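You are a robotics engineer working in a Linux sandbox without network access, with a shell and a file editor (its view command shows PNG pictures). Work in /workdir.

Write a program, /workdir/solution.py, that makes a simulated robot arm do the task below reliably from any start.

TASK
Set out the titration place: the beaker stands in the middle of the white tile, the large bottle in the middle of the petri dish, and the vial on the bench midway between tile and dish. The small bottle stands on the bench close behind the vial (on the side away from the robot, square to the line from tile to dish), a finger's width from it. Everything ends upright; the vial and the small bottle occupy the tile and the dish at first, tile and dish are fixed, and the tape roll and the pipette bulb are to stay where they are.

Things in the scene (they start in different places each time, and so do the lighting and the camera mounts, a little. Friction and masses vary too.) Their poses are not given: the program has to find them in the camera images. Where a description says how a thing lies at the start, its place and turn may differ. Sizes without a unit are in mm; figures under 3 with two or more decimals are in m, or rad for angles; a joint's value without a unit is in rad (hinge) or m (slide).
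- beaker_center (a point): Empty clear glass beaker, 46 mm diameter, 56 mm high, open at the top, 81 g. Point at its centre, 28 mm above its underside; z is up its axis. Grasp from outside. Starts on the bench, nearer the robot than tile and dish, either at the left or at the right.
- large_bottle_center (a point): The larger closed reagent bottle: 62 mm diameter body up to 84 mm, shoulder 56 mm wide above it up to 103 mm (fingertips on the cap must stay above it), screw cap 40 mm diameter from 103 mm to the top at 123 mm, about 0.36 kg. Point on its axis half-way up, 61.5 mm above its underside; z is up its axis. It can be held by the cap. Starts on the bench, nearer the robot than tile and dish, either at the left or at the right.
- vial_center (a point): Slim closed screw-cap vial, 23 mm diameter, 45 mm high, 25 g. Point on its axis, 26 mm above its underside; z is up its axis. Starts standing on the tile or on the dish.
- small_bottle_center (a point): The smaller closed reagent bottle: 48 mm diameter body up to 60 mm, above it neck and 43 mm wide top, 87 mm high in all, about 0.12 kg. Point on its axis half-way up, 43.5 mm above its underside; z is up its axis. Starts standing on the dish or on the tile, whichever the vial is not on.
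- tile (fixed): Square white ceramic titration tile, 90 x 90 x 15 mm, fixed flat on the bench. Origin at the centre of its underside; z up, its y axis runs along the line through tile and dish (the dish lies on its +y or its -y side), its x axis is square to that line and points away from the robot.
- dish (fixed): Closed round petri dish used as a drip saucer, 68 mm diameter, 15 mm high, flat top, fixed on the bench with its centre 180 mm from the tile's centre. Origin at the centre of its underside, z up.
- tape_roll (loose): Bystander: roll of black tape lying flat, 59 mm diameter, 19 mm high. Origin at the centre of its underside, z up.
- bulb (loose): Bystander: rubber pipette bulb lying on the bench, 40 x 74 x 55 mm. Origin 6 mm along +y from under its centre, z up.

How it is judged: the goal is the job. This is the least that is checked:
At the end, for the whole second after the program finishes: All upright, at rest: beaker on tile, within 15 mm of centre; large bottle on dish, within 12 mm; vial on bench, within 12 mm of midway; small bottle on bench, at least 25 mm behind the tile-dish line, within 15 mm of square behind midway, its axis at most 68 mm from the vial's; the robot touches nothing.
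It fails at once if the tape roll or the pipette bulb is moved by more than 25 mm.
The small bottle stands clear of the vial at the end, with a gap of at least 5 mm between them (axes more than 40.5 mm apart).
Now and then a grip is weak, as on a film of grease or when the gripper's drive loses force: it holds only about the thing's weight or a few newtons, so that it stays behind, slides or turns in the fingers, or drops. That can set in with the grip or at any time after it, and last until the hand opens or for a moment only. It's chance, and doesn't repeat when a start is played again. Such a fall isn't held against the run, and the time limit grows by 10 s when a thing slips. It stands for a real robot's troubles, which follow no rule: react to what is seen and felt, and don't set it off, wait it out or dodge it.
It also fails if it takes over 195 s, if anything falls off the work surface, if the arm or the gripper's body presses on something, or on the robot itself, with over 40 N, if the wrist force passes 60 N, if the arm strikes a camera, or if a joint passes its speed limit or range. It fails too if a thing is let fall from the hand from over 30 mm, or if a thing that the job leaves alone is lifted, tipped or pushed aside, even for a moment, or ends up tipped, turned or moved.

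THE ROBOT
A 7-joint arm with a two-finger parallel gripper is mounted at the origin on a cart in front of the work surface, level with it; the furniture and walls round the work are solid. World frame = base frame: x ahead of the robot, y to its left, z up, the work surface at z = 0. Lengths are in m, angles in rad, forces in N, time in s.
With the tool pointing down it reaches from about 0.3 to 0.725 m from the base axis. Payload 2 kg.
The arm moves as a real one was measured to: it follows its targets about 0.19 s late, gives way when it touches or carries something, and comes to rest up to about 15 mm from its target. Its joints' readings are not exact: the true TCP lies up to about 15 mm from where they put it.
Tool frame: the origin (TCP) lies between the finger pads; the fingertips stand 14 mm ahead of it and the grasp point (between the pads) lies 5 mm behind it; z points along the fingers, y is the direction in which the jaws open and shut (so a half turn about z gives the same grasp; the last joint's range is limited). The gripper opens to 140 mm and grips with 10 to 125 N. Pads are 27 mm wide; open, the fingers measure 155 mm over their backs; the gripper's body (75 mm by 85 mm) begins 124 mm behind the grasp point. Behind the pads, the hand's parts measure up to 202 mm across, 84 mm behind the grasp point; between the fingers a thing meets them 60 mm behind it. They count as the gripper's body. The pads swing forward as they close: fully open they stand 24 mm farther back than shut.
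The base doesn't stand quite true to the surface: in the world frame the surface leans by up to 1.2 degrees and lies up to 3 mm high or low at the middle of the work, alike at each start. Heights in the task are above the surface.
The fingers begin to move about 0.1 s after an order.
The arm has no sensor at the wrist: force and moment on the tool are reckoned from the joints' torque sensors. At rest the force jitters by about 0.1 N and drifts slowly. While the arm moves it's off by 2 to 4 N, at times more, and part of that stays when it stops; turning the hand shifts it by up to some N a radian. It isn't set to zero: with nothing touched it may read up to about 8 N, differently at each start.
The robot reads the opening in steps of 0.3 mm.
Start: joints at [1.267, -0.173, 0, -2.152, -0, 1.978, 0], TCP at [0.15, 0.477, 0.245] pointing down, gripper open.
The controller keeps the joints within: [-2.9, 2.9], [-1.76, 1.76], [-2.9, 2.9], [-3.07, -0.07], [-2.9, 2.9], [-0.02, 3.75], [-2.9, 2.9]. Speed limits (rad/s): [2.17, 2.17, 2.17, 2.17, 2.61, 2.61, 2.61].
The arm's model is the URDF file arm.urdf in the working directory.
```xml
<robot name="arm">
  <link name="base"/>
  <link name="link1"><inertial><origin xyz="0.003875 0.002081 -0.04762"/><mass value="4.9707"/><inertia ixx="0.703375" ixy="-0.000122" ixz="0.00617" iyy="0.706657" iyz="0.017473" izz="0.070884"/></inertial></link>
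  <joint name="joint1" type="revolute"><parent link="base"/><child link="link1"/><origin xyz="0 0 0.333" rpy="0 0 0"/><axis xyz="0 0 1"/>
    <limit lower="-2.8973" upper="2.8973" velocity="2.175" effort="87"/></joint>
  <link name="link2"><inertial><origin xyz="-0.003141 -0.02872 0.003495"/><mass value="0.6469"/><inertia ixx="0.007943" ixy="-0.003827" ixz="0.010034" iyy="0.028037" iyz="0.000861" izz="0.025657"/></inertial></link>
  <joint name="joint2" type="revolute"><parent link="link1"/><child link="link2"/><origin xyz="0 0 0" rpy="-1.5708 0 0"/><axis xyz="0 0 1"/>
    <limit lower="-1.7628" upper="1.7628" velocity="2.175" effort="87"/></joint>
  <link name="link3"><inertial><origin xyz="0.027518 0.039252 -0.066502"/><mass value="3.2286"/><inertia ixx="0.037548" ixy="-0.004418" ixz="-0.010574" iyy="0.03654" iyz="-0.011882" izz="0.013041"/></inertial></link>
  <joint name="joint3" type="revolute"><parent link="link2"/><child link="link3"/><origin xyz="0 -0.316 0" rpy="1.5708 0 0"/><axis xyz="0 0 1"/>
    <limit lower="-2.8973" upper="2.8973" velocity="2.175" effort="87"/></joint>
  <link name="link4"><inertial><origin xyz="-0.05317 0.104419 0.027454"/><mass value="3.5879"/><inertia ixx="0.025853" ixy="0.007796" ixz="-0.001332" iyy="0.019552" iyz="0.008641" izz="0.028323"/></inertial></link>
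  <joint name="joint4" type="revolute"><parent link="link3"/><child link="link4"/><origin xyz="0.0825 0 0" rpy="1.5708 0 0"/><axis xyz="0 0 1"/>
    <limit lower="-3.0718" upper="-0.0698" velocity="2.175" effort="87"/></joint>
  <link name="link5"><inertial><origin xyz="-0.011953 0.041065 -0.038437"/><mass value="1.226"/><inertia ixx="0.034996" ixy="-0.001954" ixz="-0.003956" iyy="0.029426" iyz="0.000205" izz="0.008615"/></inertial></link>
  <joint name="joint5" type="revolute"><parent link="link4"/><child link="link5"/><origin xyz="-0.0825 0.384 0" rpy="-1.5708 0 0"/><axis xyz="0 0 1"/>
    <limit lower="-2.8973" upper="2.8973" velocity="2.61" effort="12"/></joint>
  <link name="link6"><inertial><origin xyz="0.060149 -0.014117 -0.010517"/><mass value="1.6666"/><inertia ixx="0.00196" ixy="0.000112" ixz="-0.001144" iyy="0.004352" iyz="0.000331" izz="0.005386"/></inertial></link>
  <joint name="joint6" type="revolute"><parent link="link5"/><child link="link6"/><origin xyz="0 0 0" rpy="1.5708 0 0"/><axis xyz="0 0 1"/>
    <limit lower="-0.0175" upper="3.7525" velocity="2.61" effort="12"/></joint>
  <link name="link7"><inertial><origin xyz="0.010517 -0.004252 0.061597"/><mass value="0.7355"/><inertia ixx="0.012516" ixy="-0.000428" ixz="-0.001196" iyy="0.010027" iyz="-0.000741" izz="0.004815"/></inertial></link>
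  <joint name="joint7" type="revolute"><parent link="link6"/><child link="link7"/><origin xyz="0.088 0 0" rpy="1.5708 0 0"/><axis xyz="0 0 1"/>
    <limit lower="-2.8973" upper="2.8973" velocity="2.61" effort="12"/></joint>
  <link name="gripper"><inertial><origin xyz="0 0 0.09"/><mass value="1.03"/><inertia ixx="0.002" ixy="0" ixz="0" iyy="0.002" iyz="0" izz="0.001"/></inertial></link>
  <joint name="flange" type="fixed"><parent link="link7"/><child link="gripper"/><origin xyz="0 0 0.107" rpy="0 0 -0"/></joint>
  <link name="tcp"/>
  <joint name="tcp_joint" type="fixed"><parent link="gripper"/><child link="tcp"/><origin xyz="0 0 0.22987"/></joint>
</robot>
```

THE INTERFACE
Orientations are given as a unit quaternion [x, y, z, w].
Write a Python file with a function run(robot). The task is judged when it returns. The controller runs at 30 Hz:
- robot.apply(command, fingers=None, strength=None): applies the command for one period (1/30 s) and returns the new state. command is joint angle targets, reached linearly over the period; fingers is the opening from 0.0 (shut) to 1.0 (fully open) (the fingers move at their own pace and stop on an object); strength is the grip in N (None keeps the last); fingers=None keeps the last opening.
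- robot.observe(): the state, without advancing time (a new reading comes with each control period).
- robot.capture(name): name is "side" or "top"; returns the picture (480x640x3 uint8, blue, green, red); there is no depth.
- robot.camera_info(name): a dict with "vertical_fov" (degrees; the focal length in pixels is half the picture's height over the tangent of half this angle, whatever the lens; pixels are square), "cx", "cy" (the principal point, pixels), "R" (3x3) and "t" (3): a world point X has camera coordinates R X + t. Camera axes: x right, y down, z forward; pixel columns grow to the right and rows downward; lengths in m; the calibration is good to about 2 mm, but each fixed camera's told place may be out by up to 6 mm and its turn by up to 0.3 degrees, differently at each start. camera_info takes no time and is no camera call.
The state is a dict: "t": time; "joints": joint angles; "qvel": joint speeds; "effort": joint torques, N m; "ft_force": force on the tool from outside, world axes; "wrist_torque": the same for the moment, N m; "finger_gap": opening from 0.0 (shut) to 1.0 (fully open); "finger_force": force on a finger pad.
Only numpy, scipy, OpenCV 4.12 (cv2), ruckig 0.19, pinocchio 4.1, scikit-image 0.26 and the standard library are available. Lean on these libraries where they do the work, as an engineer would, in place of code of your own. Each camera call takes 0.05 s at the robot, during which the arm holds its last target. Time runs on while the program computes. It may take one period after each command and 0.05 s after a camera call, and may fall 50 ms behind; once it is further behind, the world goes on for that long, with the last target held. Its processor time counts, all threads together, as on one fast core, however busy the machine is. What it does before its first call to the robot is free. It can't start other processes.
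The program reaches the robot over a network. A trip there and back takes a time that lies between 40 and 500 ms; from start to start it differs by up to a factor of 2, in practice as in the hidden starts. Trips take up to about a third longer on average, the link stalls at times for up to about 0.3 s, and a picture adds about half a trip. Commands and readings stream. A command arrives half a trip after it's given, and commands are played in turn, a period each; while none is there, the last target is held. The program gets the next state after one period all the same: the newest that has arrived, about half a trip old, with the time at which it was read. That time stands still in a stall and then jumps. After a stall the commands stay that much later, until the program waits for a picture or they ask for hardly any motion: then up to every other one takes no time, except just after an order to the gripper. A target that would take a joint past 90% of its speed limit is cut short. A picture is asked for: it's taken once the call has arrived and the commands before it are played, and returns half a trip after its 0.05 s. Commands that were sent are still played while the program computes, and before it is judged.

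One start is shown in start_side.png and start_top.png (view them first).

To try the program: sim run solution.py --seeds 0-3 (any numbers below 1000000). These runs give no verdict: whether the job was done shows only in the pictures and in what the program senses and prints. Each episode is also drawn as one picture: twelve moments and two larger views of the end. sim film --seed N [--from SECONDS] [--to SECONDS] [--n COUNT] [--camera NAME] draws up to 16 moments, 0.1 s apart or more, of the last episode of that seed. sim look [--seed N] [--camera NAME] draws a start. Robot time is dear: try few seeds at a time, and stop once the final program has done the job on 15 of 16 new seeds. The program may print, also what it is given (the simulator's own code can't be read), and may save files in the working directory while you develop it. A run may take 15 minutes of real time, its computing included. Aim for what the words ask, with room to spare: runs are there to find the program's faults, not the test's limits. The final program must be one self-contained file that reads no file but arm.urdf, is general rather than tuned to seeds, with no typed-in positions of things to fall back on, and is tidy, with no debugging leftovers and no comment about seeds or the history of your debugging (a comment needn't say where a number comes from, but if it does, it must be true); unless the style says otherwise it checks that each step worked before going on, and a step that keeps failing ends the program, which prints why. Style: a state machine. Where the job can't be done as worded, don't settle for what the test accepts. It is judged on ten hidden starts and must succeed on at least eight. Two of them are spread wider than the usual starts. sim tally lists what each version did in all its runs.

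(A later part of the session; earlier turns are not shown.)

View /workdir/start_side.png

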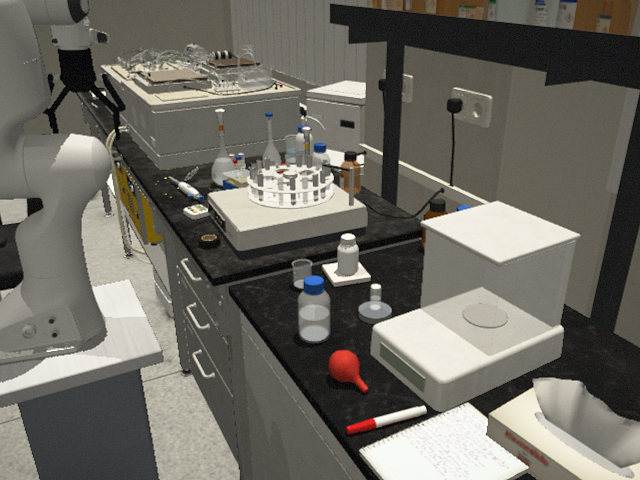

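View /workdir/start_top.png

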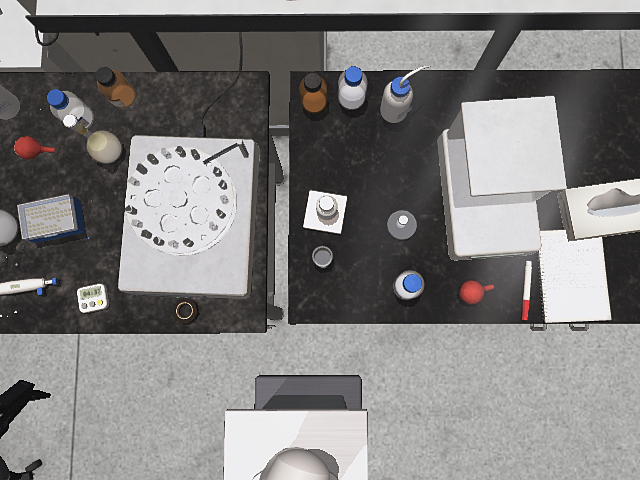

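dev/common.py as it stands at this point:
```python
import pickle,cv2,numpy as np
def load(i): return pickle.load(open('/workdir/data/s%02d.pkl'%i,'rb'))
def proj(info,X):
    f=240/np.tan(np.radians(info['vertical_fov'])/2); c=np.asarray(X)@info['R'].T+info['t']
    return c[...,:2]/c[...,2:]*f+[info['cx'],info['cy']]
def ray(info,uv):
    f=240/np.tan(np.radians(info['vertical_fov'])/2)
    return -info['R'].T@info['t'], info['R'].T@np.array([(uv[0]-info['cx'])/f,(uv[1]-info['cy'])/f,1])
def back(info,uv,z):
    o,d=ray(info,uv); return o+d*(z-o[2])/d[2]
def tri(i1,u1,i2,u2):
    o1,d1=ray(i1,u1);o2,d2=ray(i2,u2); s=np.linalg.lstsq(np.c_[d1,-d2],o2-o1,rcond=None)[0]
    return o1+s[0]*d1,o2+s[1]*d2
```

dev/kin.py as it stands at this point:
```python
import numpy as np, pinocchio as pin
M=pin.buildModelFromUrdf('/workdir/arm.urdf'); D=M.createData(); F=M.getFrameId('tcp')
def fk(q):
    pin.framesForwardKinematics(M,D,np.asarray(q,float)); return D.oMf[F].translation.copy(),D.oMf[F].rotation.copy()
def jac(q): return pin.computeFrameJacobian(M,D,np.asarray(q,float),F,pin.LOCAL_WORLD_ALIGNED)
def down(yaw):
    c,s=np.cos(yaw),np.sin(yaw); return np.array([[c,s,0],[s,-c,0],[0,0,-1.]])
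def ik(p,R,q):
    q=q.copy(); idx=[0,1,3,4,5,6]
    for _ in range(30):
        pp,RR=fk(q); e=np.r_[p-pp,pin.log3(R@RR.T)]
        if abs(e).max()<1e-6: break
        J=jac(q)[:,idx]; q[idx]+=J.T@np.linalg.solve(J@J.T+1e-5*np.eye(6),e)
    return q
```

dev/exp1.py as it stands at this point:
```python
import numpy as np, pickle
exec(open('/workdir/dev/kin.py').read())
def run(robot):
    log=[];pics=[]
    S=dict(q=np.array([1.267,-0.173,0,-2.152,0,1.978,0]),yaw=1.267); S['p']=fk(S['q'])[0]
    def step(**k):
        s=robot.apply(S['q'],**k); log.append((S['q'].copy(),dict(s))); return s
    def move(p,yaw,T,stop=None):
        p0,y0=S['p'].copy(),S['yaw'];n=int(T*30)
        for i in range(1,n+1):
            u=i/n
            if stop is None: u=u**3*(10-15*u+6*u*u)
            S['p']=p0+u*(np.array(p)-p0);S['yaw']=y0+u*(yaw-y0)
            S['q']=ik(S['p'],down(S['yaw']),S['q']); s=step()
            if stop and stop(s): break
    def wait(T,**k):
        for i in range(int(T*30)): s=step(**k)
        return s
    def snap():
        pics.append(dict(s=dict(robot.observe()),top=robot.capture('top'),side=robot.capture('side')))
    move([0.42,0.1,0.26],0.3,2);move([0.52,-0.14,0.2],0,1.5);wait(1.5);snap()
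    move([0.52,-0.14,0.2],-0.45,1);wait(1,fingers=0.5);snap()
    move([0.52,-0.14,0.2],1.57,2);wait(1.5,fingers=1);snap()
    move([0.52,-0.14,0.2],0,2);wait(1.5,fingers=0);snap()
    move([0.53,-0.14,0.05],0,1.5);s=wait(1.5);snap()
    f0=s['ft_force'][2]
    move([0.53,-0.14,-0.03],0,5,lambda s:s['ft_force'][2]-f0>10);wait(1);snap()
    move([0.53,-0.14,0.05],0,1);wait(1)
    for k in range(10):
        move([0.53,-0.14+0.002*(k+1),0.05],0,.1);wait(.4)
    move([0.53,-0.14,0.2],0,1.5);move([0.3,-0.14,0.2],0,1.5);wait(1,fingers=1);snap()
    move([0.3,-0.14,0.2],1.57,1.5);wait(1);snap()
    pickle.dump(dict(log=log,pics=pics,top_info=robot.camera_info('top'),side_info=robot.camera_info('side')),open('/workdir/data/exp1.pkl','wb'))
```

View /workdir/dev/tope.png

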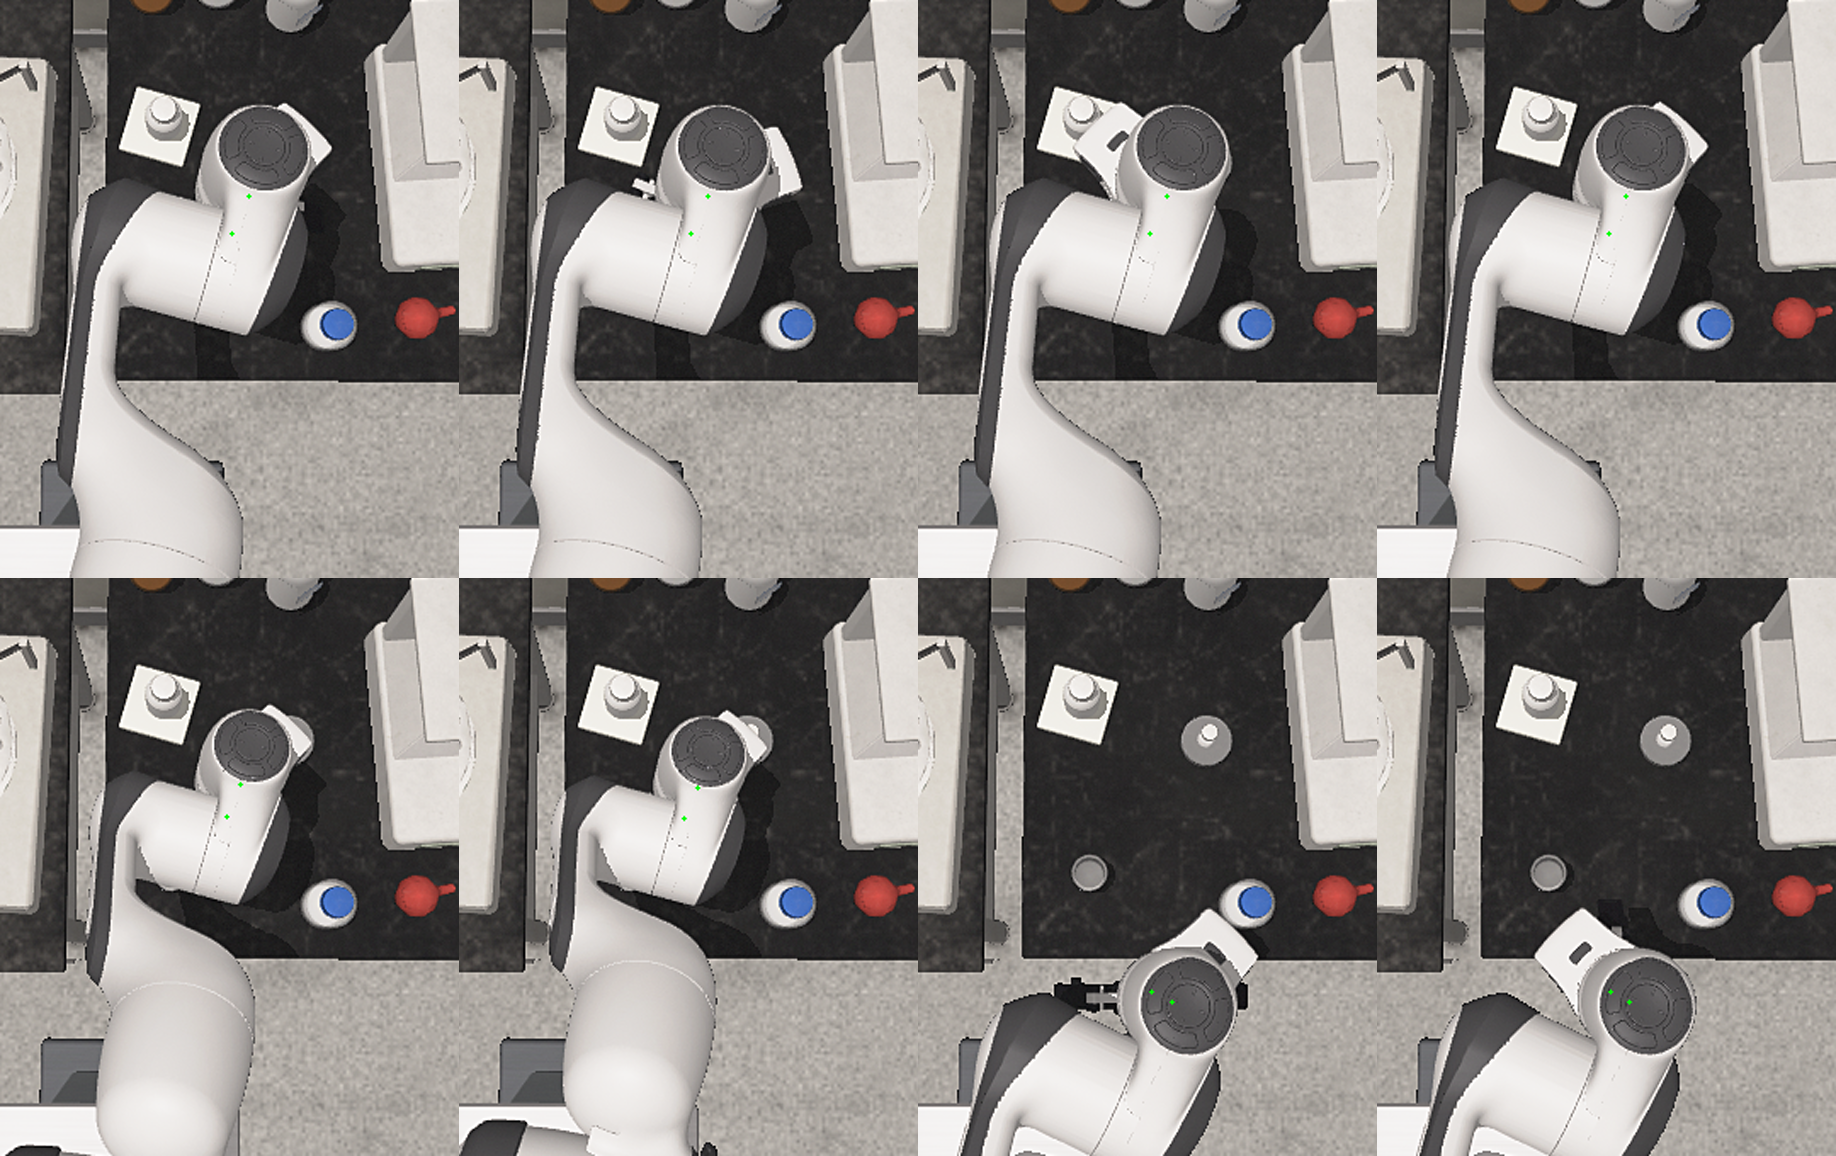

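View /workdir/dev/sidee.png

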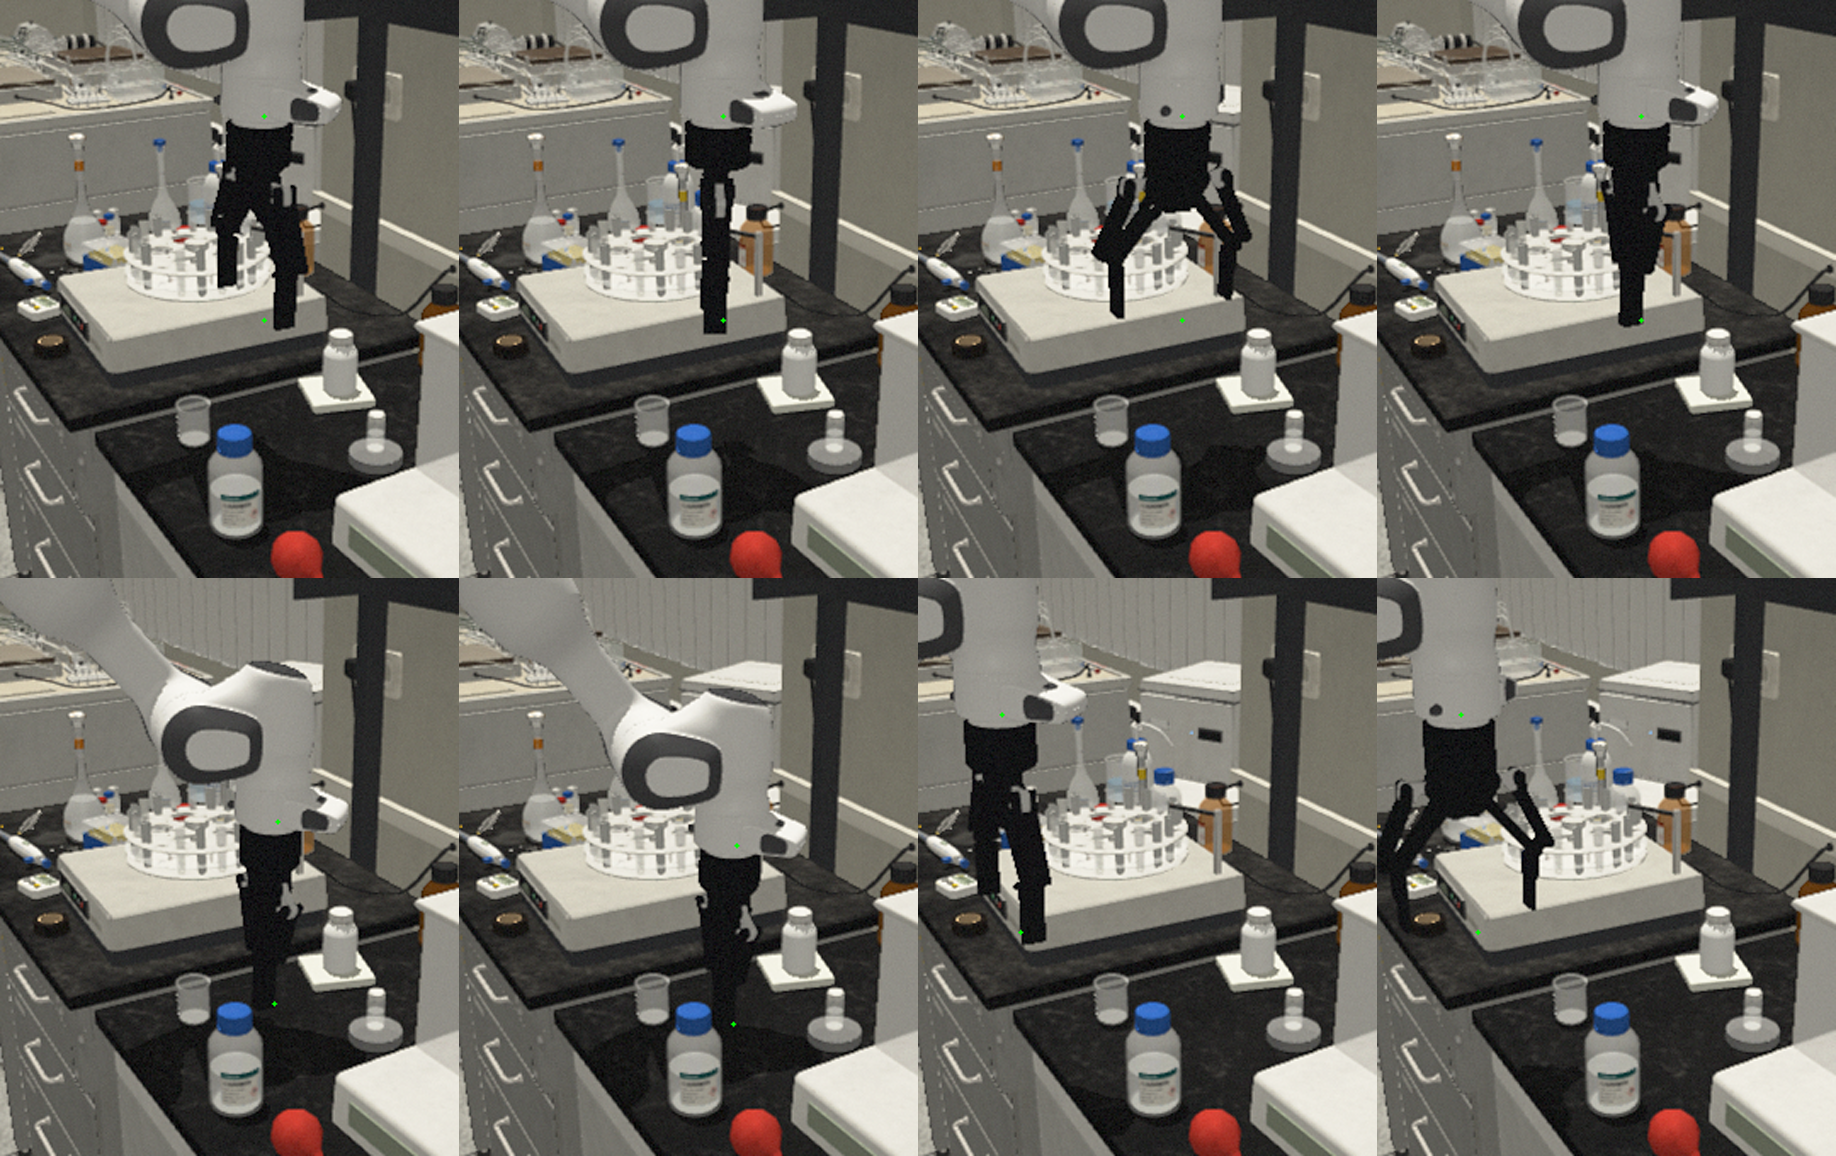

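```bash
cd /workdir/dev; python3 - <<'E'
from common import *
T=[];S=[]
for i in range(24):
    d=load(i); im=d['top']; I=d['top_info']
    m=(im.min(2)>110).astype(np.uint8); n,l,st,c=cv2.connectedComponentsWithStats(m)
    for k in range(1,n):
        X=back(I,c[k],0.015)
        if 1200<st[k,4]<1900 and .5<X[0]<.75 and -.3<X[1]<0:
            T.append(cv2.resize(cv2.getRectSubPix(im,(56,56),tuple(c[k].round())),None,fx=5,fy=5,interpolation=cv2.INTER_NEAREST)); break
    else: T.append(np.zeros((280,280,3),np.uint8))
cv2.imwrite('z.png',np.vstack([np.hstack(T[r*6:r*6+6]) for r in range(4)]))
a=load(1)['side'][200:340,260:440];b=load(14)['side'][205:345,255:435]
cv2.imwrite('z2.png',cv2.resize(np.hstack([a,b]),None,fx=5,fy=5,interpolation=cv2.INTER_CUBIC))
d=load(0)
for a,b in (((1181,252),(1062,525)),((1200,490),(1251,620)),((1418,236),(1452,553)),((1181,252),(1251,473)),((1200,490),(1062,525)),((1444,472),(1251,620))):
    print(tri(d['top_info'],np.array(a)/2.5-.5,d['side_info'],np.array(b)/2.5-.5))
from kin import *
d=pickle.load(open('../data/exp1.pkl','rb'))
for i in (144,208,312,416,500,545,560,575,704,760,800,856,976,1048):
    q,s=d['log'][i]; J=jac(s['joints'])
    for kx in (750,400):
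        K=np.diag([40,30,50,25,35,25,10.])+J.T@np.diag([kx]*3+[15]*3)@J
        print(i,(K@(q-s['joints'])).round(2),end='   ')
    print()
E
```

View /workdir/dev/z.png

View /workdir/dev/z2.png

```text
(array([ 0.76514706, -0.33584673,  0.26894594]), array([ 0.6399409 , -0.27357271,  0.20608259]))
(array([ 0.60562638, -0.37521341,  0.15017477]), array([ 0.68863955, -0.43620752,  0.18340476]))
(array([ 0.78475584, -0.52362079,  0.25302955]), array([ 0.77899008, -0.51896389,  0.24885094]))
(array([ 0.77224254, -0.34057111,  0.25013366]), array([ 0.76728355, -0.3371175 ,  0.24739595]))
(array([ 0.58543904, -0.35032708,  0.24628478]), array([ 0.58280464, -0.34881913,  0.24534098]))
(array([ 0.59911276, -0.53487064,  0.25034402]), array([ 0.59333685, -0.53103432,  0.24742832]))
144 [-0.57 -1.21  0.46  3.15 -0.19  1.61 -0.26]   144 [-0.45 -0.54  0.57  1.91 -0.14  0.88 -0.26]   
208 [-0.75 -1.19  0.24  3.13  0.09  1.6   0.43]   208 [-0.73 -0.53  0.26  1.89  0.1   0.87  0.43]   
312 [-0.49 -1.19  0.44  3.12 -0.25  1.6  -0.39]   312 [-0.36 -0.53  0.57  1.89 -0.19  0.87 -0.39]   
416 [-0.73 -1.17  0.16  3.1   0.08  1.59  0.41]   416 [-0.69 -0.52  0.2   1.88  0.1   0.86  0.41]   
500 [ 0.56 -0.73  1.32  0.95  0.48  1.16  0.41]   500 [ 0.09 -0.51  0.81  0.51  0.34  0.9   0.41]   
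545 [ 0.54  7.17  1.31 -4.44  0.47  0.83  0.41]   545 [ 0.08  4.15  0.81 -2.46  0.34  1.13  0.41]   
560 [ 0.56  6.71  1.35 -4.17  0.47  0.8   0.41]   560 [ 0.09  3.87  0.83 -2.31  0.34  1.1   0.41]   
575 [ 0.56  7.51  1.36 -4.59  0.46  0.79  0.41]   575 [ 0.09  4.36  0.84 -2.53  0.34  1.13  0.41]   
704 [ 0.54 -1.42  1.29 -0.48  0.45 -1.5   0.41]   704 [ 0.08 -0.86  0.79 -0.33  0.33 -1.16  0.41]   
760 [ 2.43 -1.23  2.38 -1.4   0.77 -1.86  0.45]   760 [ 1.36 -0.83  1.21 -0.9   0.49 -1.32  0.45]   
800 [ 3.16 -1.08  3.03 -2.07  0.93 -2.13  0.47]   800 [ 1.8  -0.81  1.55 -1.31  0.57 -1.43  0.47]   
856 [ 2.37 -0.97  2.3  -2.67  0.76 -2.37  0.45]   856 [ 1.33 -0.8   1.16 -1.69  0.48 -1.53  0.45]   
976 [-0.88 -0.53 -0.11 -1.73 -0.64 -1.66 -0.4 ]   976 [-0.55 -0.64  0.06 -1.06 -0.39 -1.01 -0.4 ]   
1048 [-0.87 -0.69 -0.11 -1.41 -0.65 -1.52 -0.4 ]   1048 [-0.54 -0.73  0.07 -0.88 -0.39 -0.93 -0.4 ]
```

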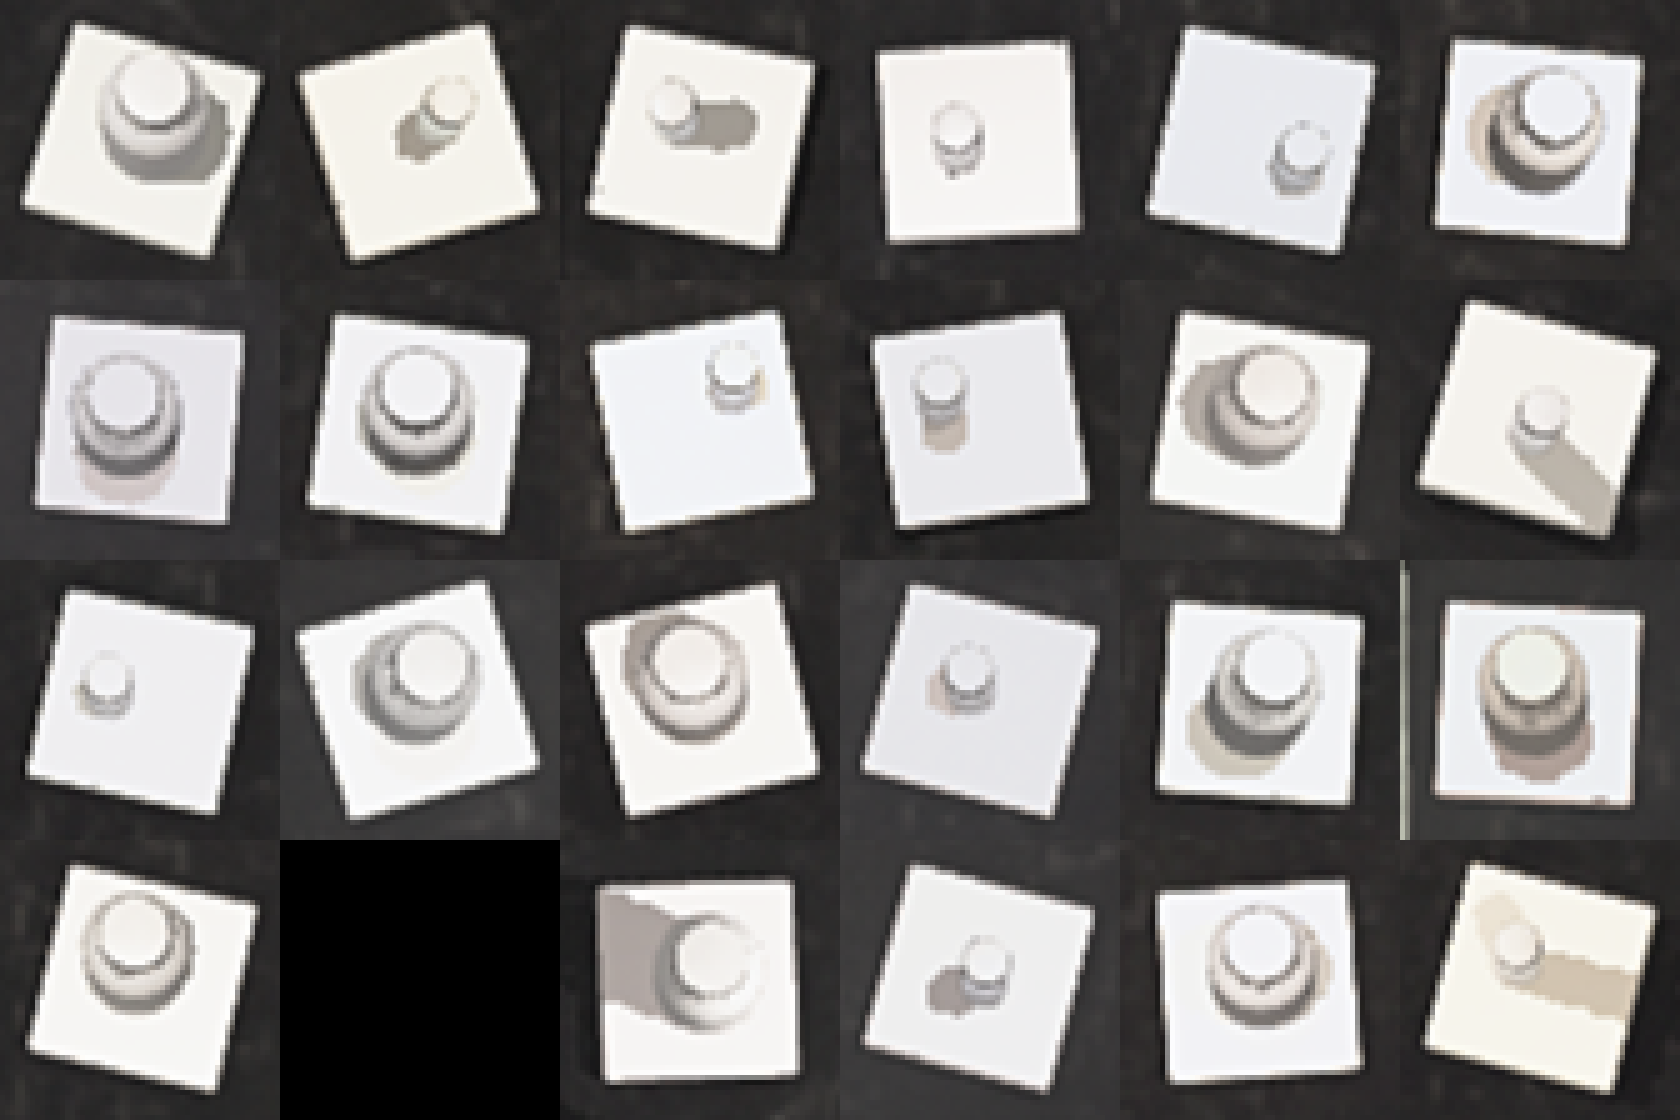

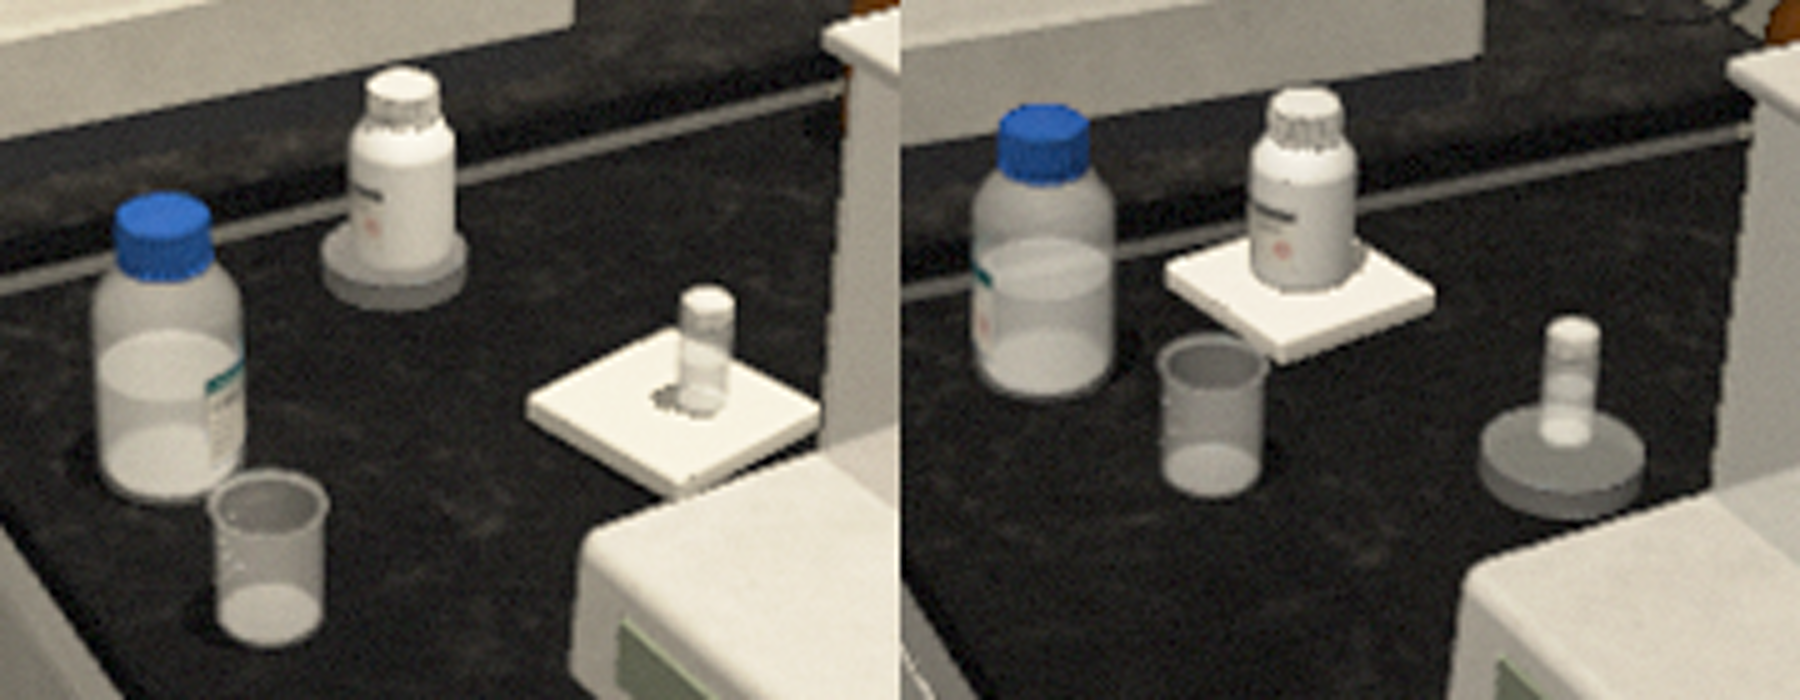

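```bash
cd /workdir; cat > dev/exp2.py <<'E'
import numpy as np, pickle
exec(open('/workdir/dev/kin.py').read())
def rot(p,yaw,tilt):
    az=np.arctan2(p[1],p[0]); ax=np.array([np.sin(az),-np.cos(az),0])
    return pin.exp3(ax*tilt)@down(yaw)
def run(robot):
    log=[];pics=[]
    bg=dict(top=robot.capture('top'),side=robot.capture('side'))
    S=dict(q=np.array([1.267,-0.173,0,-2.152,0,1.978,0]),yaw=1.267,tilt=0); S['p']=fk(S['q'])[0]
    def step(dq=0,**k):
        s=robot.apply(S['q']+dq,**k); log.append((S['q'].copy(),dq,dict(s))); return s
    def move(p,yaw,tilt,T,stop=None):
        p0,y0,t0=S['p'].copy(),S['yaw'],S['tilt'];n=int(T*30)
        for i in range(1,n+1):
            u=i/n
            if stop is None: u=u**3*(10-15*u+6*u*u)
            S['p']=p0+u*(np.array(p)-p0);S['yaw']=y0+u*(yaw-y0);S['tilt']=t0+u*(tilt-t0)
            S['q']=ik(S['p'],rot(S['p'],S['yaw'],S['tilt']),S['q']); s=step(fingers=0)
            if stop and stop(s): break
    def wait(T,**k):
        for i in range(int(T*30)): s=step(**k)
        return s
    def err(s): return ((fk(s['joints'])[0]-S['p'])*1e3).round(1),((s['joints']-S['q'])*1e3).round().astype(int),s['ft_force'].round(1)
    def dither(n,amp):
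        print('before',*err(wait(1.3)))
        J=jac(S['q']);K=np.diag([40,30,50,25,35,25,10.])+J.T@np.diag([750]*3+[15]*3)@J
        dq=np.linalg.solve(K,amp*np.array([2,1.5,2,-3,0.7,-2,0.5]))
        for i in range(36): step(dq*np.sin(2*np.pi*i/n))
        print('after ',*err(wait(.8)),n,amp,(dq*1e3).round())
    def snap(*names):
        pics.append(dict(s=dict(robot.observe()),**{n:robot.capture(n) for n in names}))
    move([0.46,0.22,0.22],0.45,0.8,2);dither(4,1.5);snap('top','side')
    move([0.52,-0.14,0.2],-0.45,0,2);dither(6,1.5);snap('top','side')
    move([0.64,-0.06,0.18],-0.1,0.8,2);dither(12,1.5);snap('top','side')
    move([0.52,-0.37,0.2],-0.6,0.8,2);dither(4,2.5);snap('top','side')
    move([0.42,-0.3,0.25],-0.45,0,2);dither(6,2.5);snap('side')
    move([0.52,-0.05,0.17],1.1,0,2.5);dither(12,1.0);snap('side')
    move([0.53,-0.14,0.17],0,0,1.5);move([0.53,-0.14,0.05],0,0,1.5);dither(6,1.0)
    f0=wait(.1)['ft_force'][2]
    move([0.53,-0.14,-0.03],0,0,4,lambda s:s['ft_force'][2]-f0>7);print('touch',fk(wait(.7)['joints'])[0]);touch=robot.observe()['joints']
    move([0.53,-0.14,0.1],0,0,1)
    pickle.dump(dict(log=log,pics=pics,bg=bg,touch=touch,top_info=robot.camera_info('top'),side_info=robot.camera_info('side')),open('/workdir/data/exp2.pkl','wb'))
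E
sim run dev/exp2.py --seeds 0; cd dev; python3 - <<'E'
from common import *
from kin import *
d=pickle.load(open('../data/exp2.pkl','rb'))
L=[]
for n in ('top','side'):
    for P in d['pics']:
        if n not in P: continue
        im=P[n].copy(); p,R=fk(P['s']['joints'])
        u=proj(d[n+'_info'],p+R[:,2]*.014).round().astype(int)
        im[u[1],u[0]]=(0,255,0)
        L.append(cv2.resize(cv2.getRectSubPix(im,(90,90),tuple(u*1.)),None,fx=4,fy=4,interpolation=cv2.INTER_NEAREST))
cv2.imwrite('z.png',np.vstack([np.hstack(L[:5]),np.hstack(L[5:10])]))
E
```

View /workdir/dev/z.png

```text
seed 0: ran (52.59 s)
  peaks (forces smoothed over 0.04 s; joint_speed as a share of its limit): {'wrist_N': 12.16, 'joint_speed': 0.52}
  printed:
    before [-2.2 -1.2 -2.2] [ 11  -8 -15   2   0 -25 -10] [ 3.  -1.4  2.1]
    after  [-0.6 -0.3 -0.6] [ 5 -2 -7  1  0 -7 -5] [ 5.1 -1.7  1.2] 4 1.5 [  7. -15.  25.  -4.  39. -32.  24.]
    before [-0.6 -1.  -3.2] [  5 -11  -7 -25   0  28 -18] [ 7.1 -7.3 -3.4]
    after  [-2.  -0.4 -0.9] [ -1  -7   0 -11   0   7  -3] [ 9.4 -8.7 -3.4] 6 1.5 [ 10.  -5.   8. -10. -10. -14.  44.]
    before [-1.3 -2.7 -2.3] [ -7  -3   2   6   0 -25  12] [ 5.2 -7.5  2.2]
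    after  [ 1.5 -1.7  0. ] [-1  5 -2  5 -3  2 -6] [ 6.7 -5.4  2.3] 12 1.5 [ 11. -19.   9.  -8.  38. -37.  17.]
    before [-0.7  3.7 -2.5] [  8   2  -5 -13  -3  21  12] [ 6.4 -8.   0.3]
    after  [-2.1 -0.3 -3.4] [-3  5 -2 -6 -8 10 -6] [  4.8 -10.3   1.6] 4 2.5 [ 16. -30.  16. -12.  61. -60.  29.]
    before [-2.  -2.2 -3.3] [ -1 -14   0 -27  -8  29  17] [10.1 -9.4 -2.9]
    after  [-1.8 -2.7 -0.8] [-1 -4 -1 -7 -8  8 -4] [ 6.4 -7.4 -1.5] 6 2.5 [ 19.  -6.  17. -16. -20. -23.  76.]
    before [-7.4 -2.  -0.9] [ -7 -11   6 -13  -8  -9  17] [ 3.   0.7 -2.5]
    after  [-3.1 -2.9 -0.7] [-1 -6 -2 -9 -8  2  1] [ 2.3  3.2 -3.4] 12 1.0 [  7.  -3.   6.  -6.  -6. -10.  29.]
    before [-1.6 -0.5  0.8] [  4   3  -3  10  -8 -19 -12] [ 7.2 -4.6 -2.9]
    after  [-0.1 -1.2  0.2] [ 1  3 -1  6 -8 -8  3] [ 6.8 -4.9 -3.7] 6 1.0 [  7.  -5.   2.  -5.  -1. -12.  26.]
    touch [ 0.52880343 -0.14078222  0.02076138]
seed 0 drawn, picture: /workdir/pics/film_28_0.png
1 run
```

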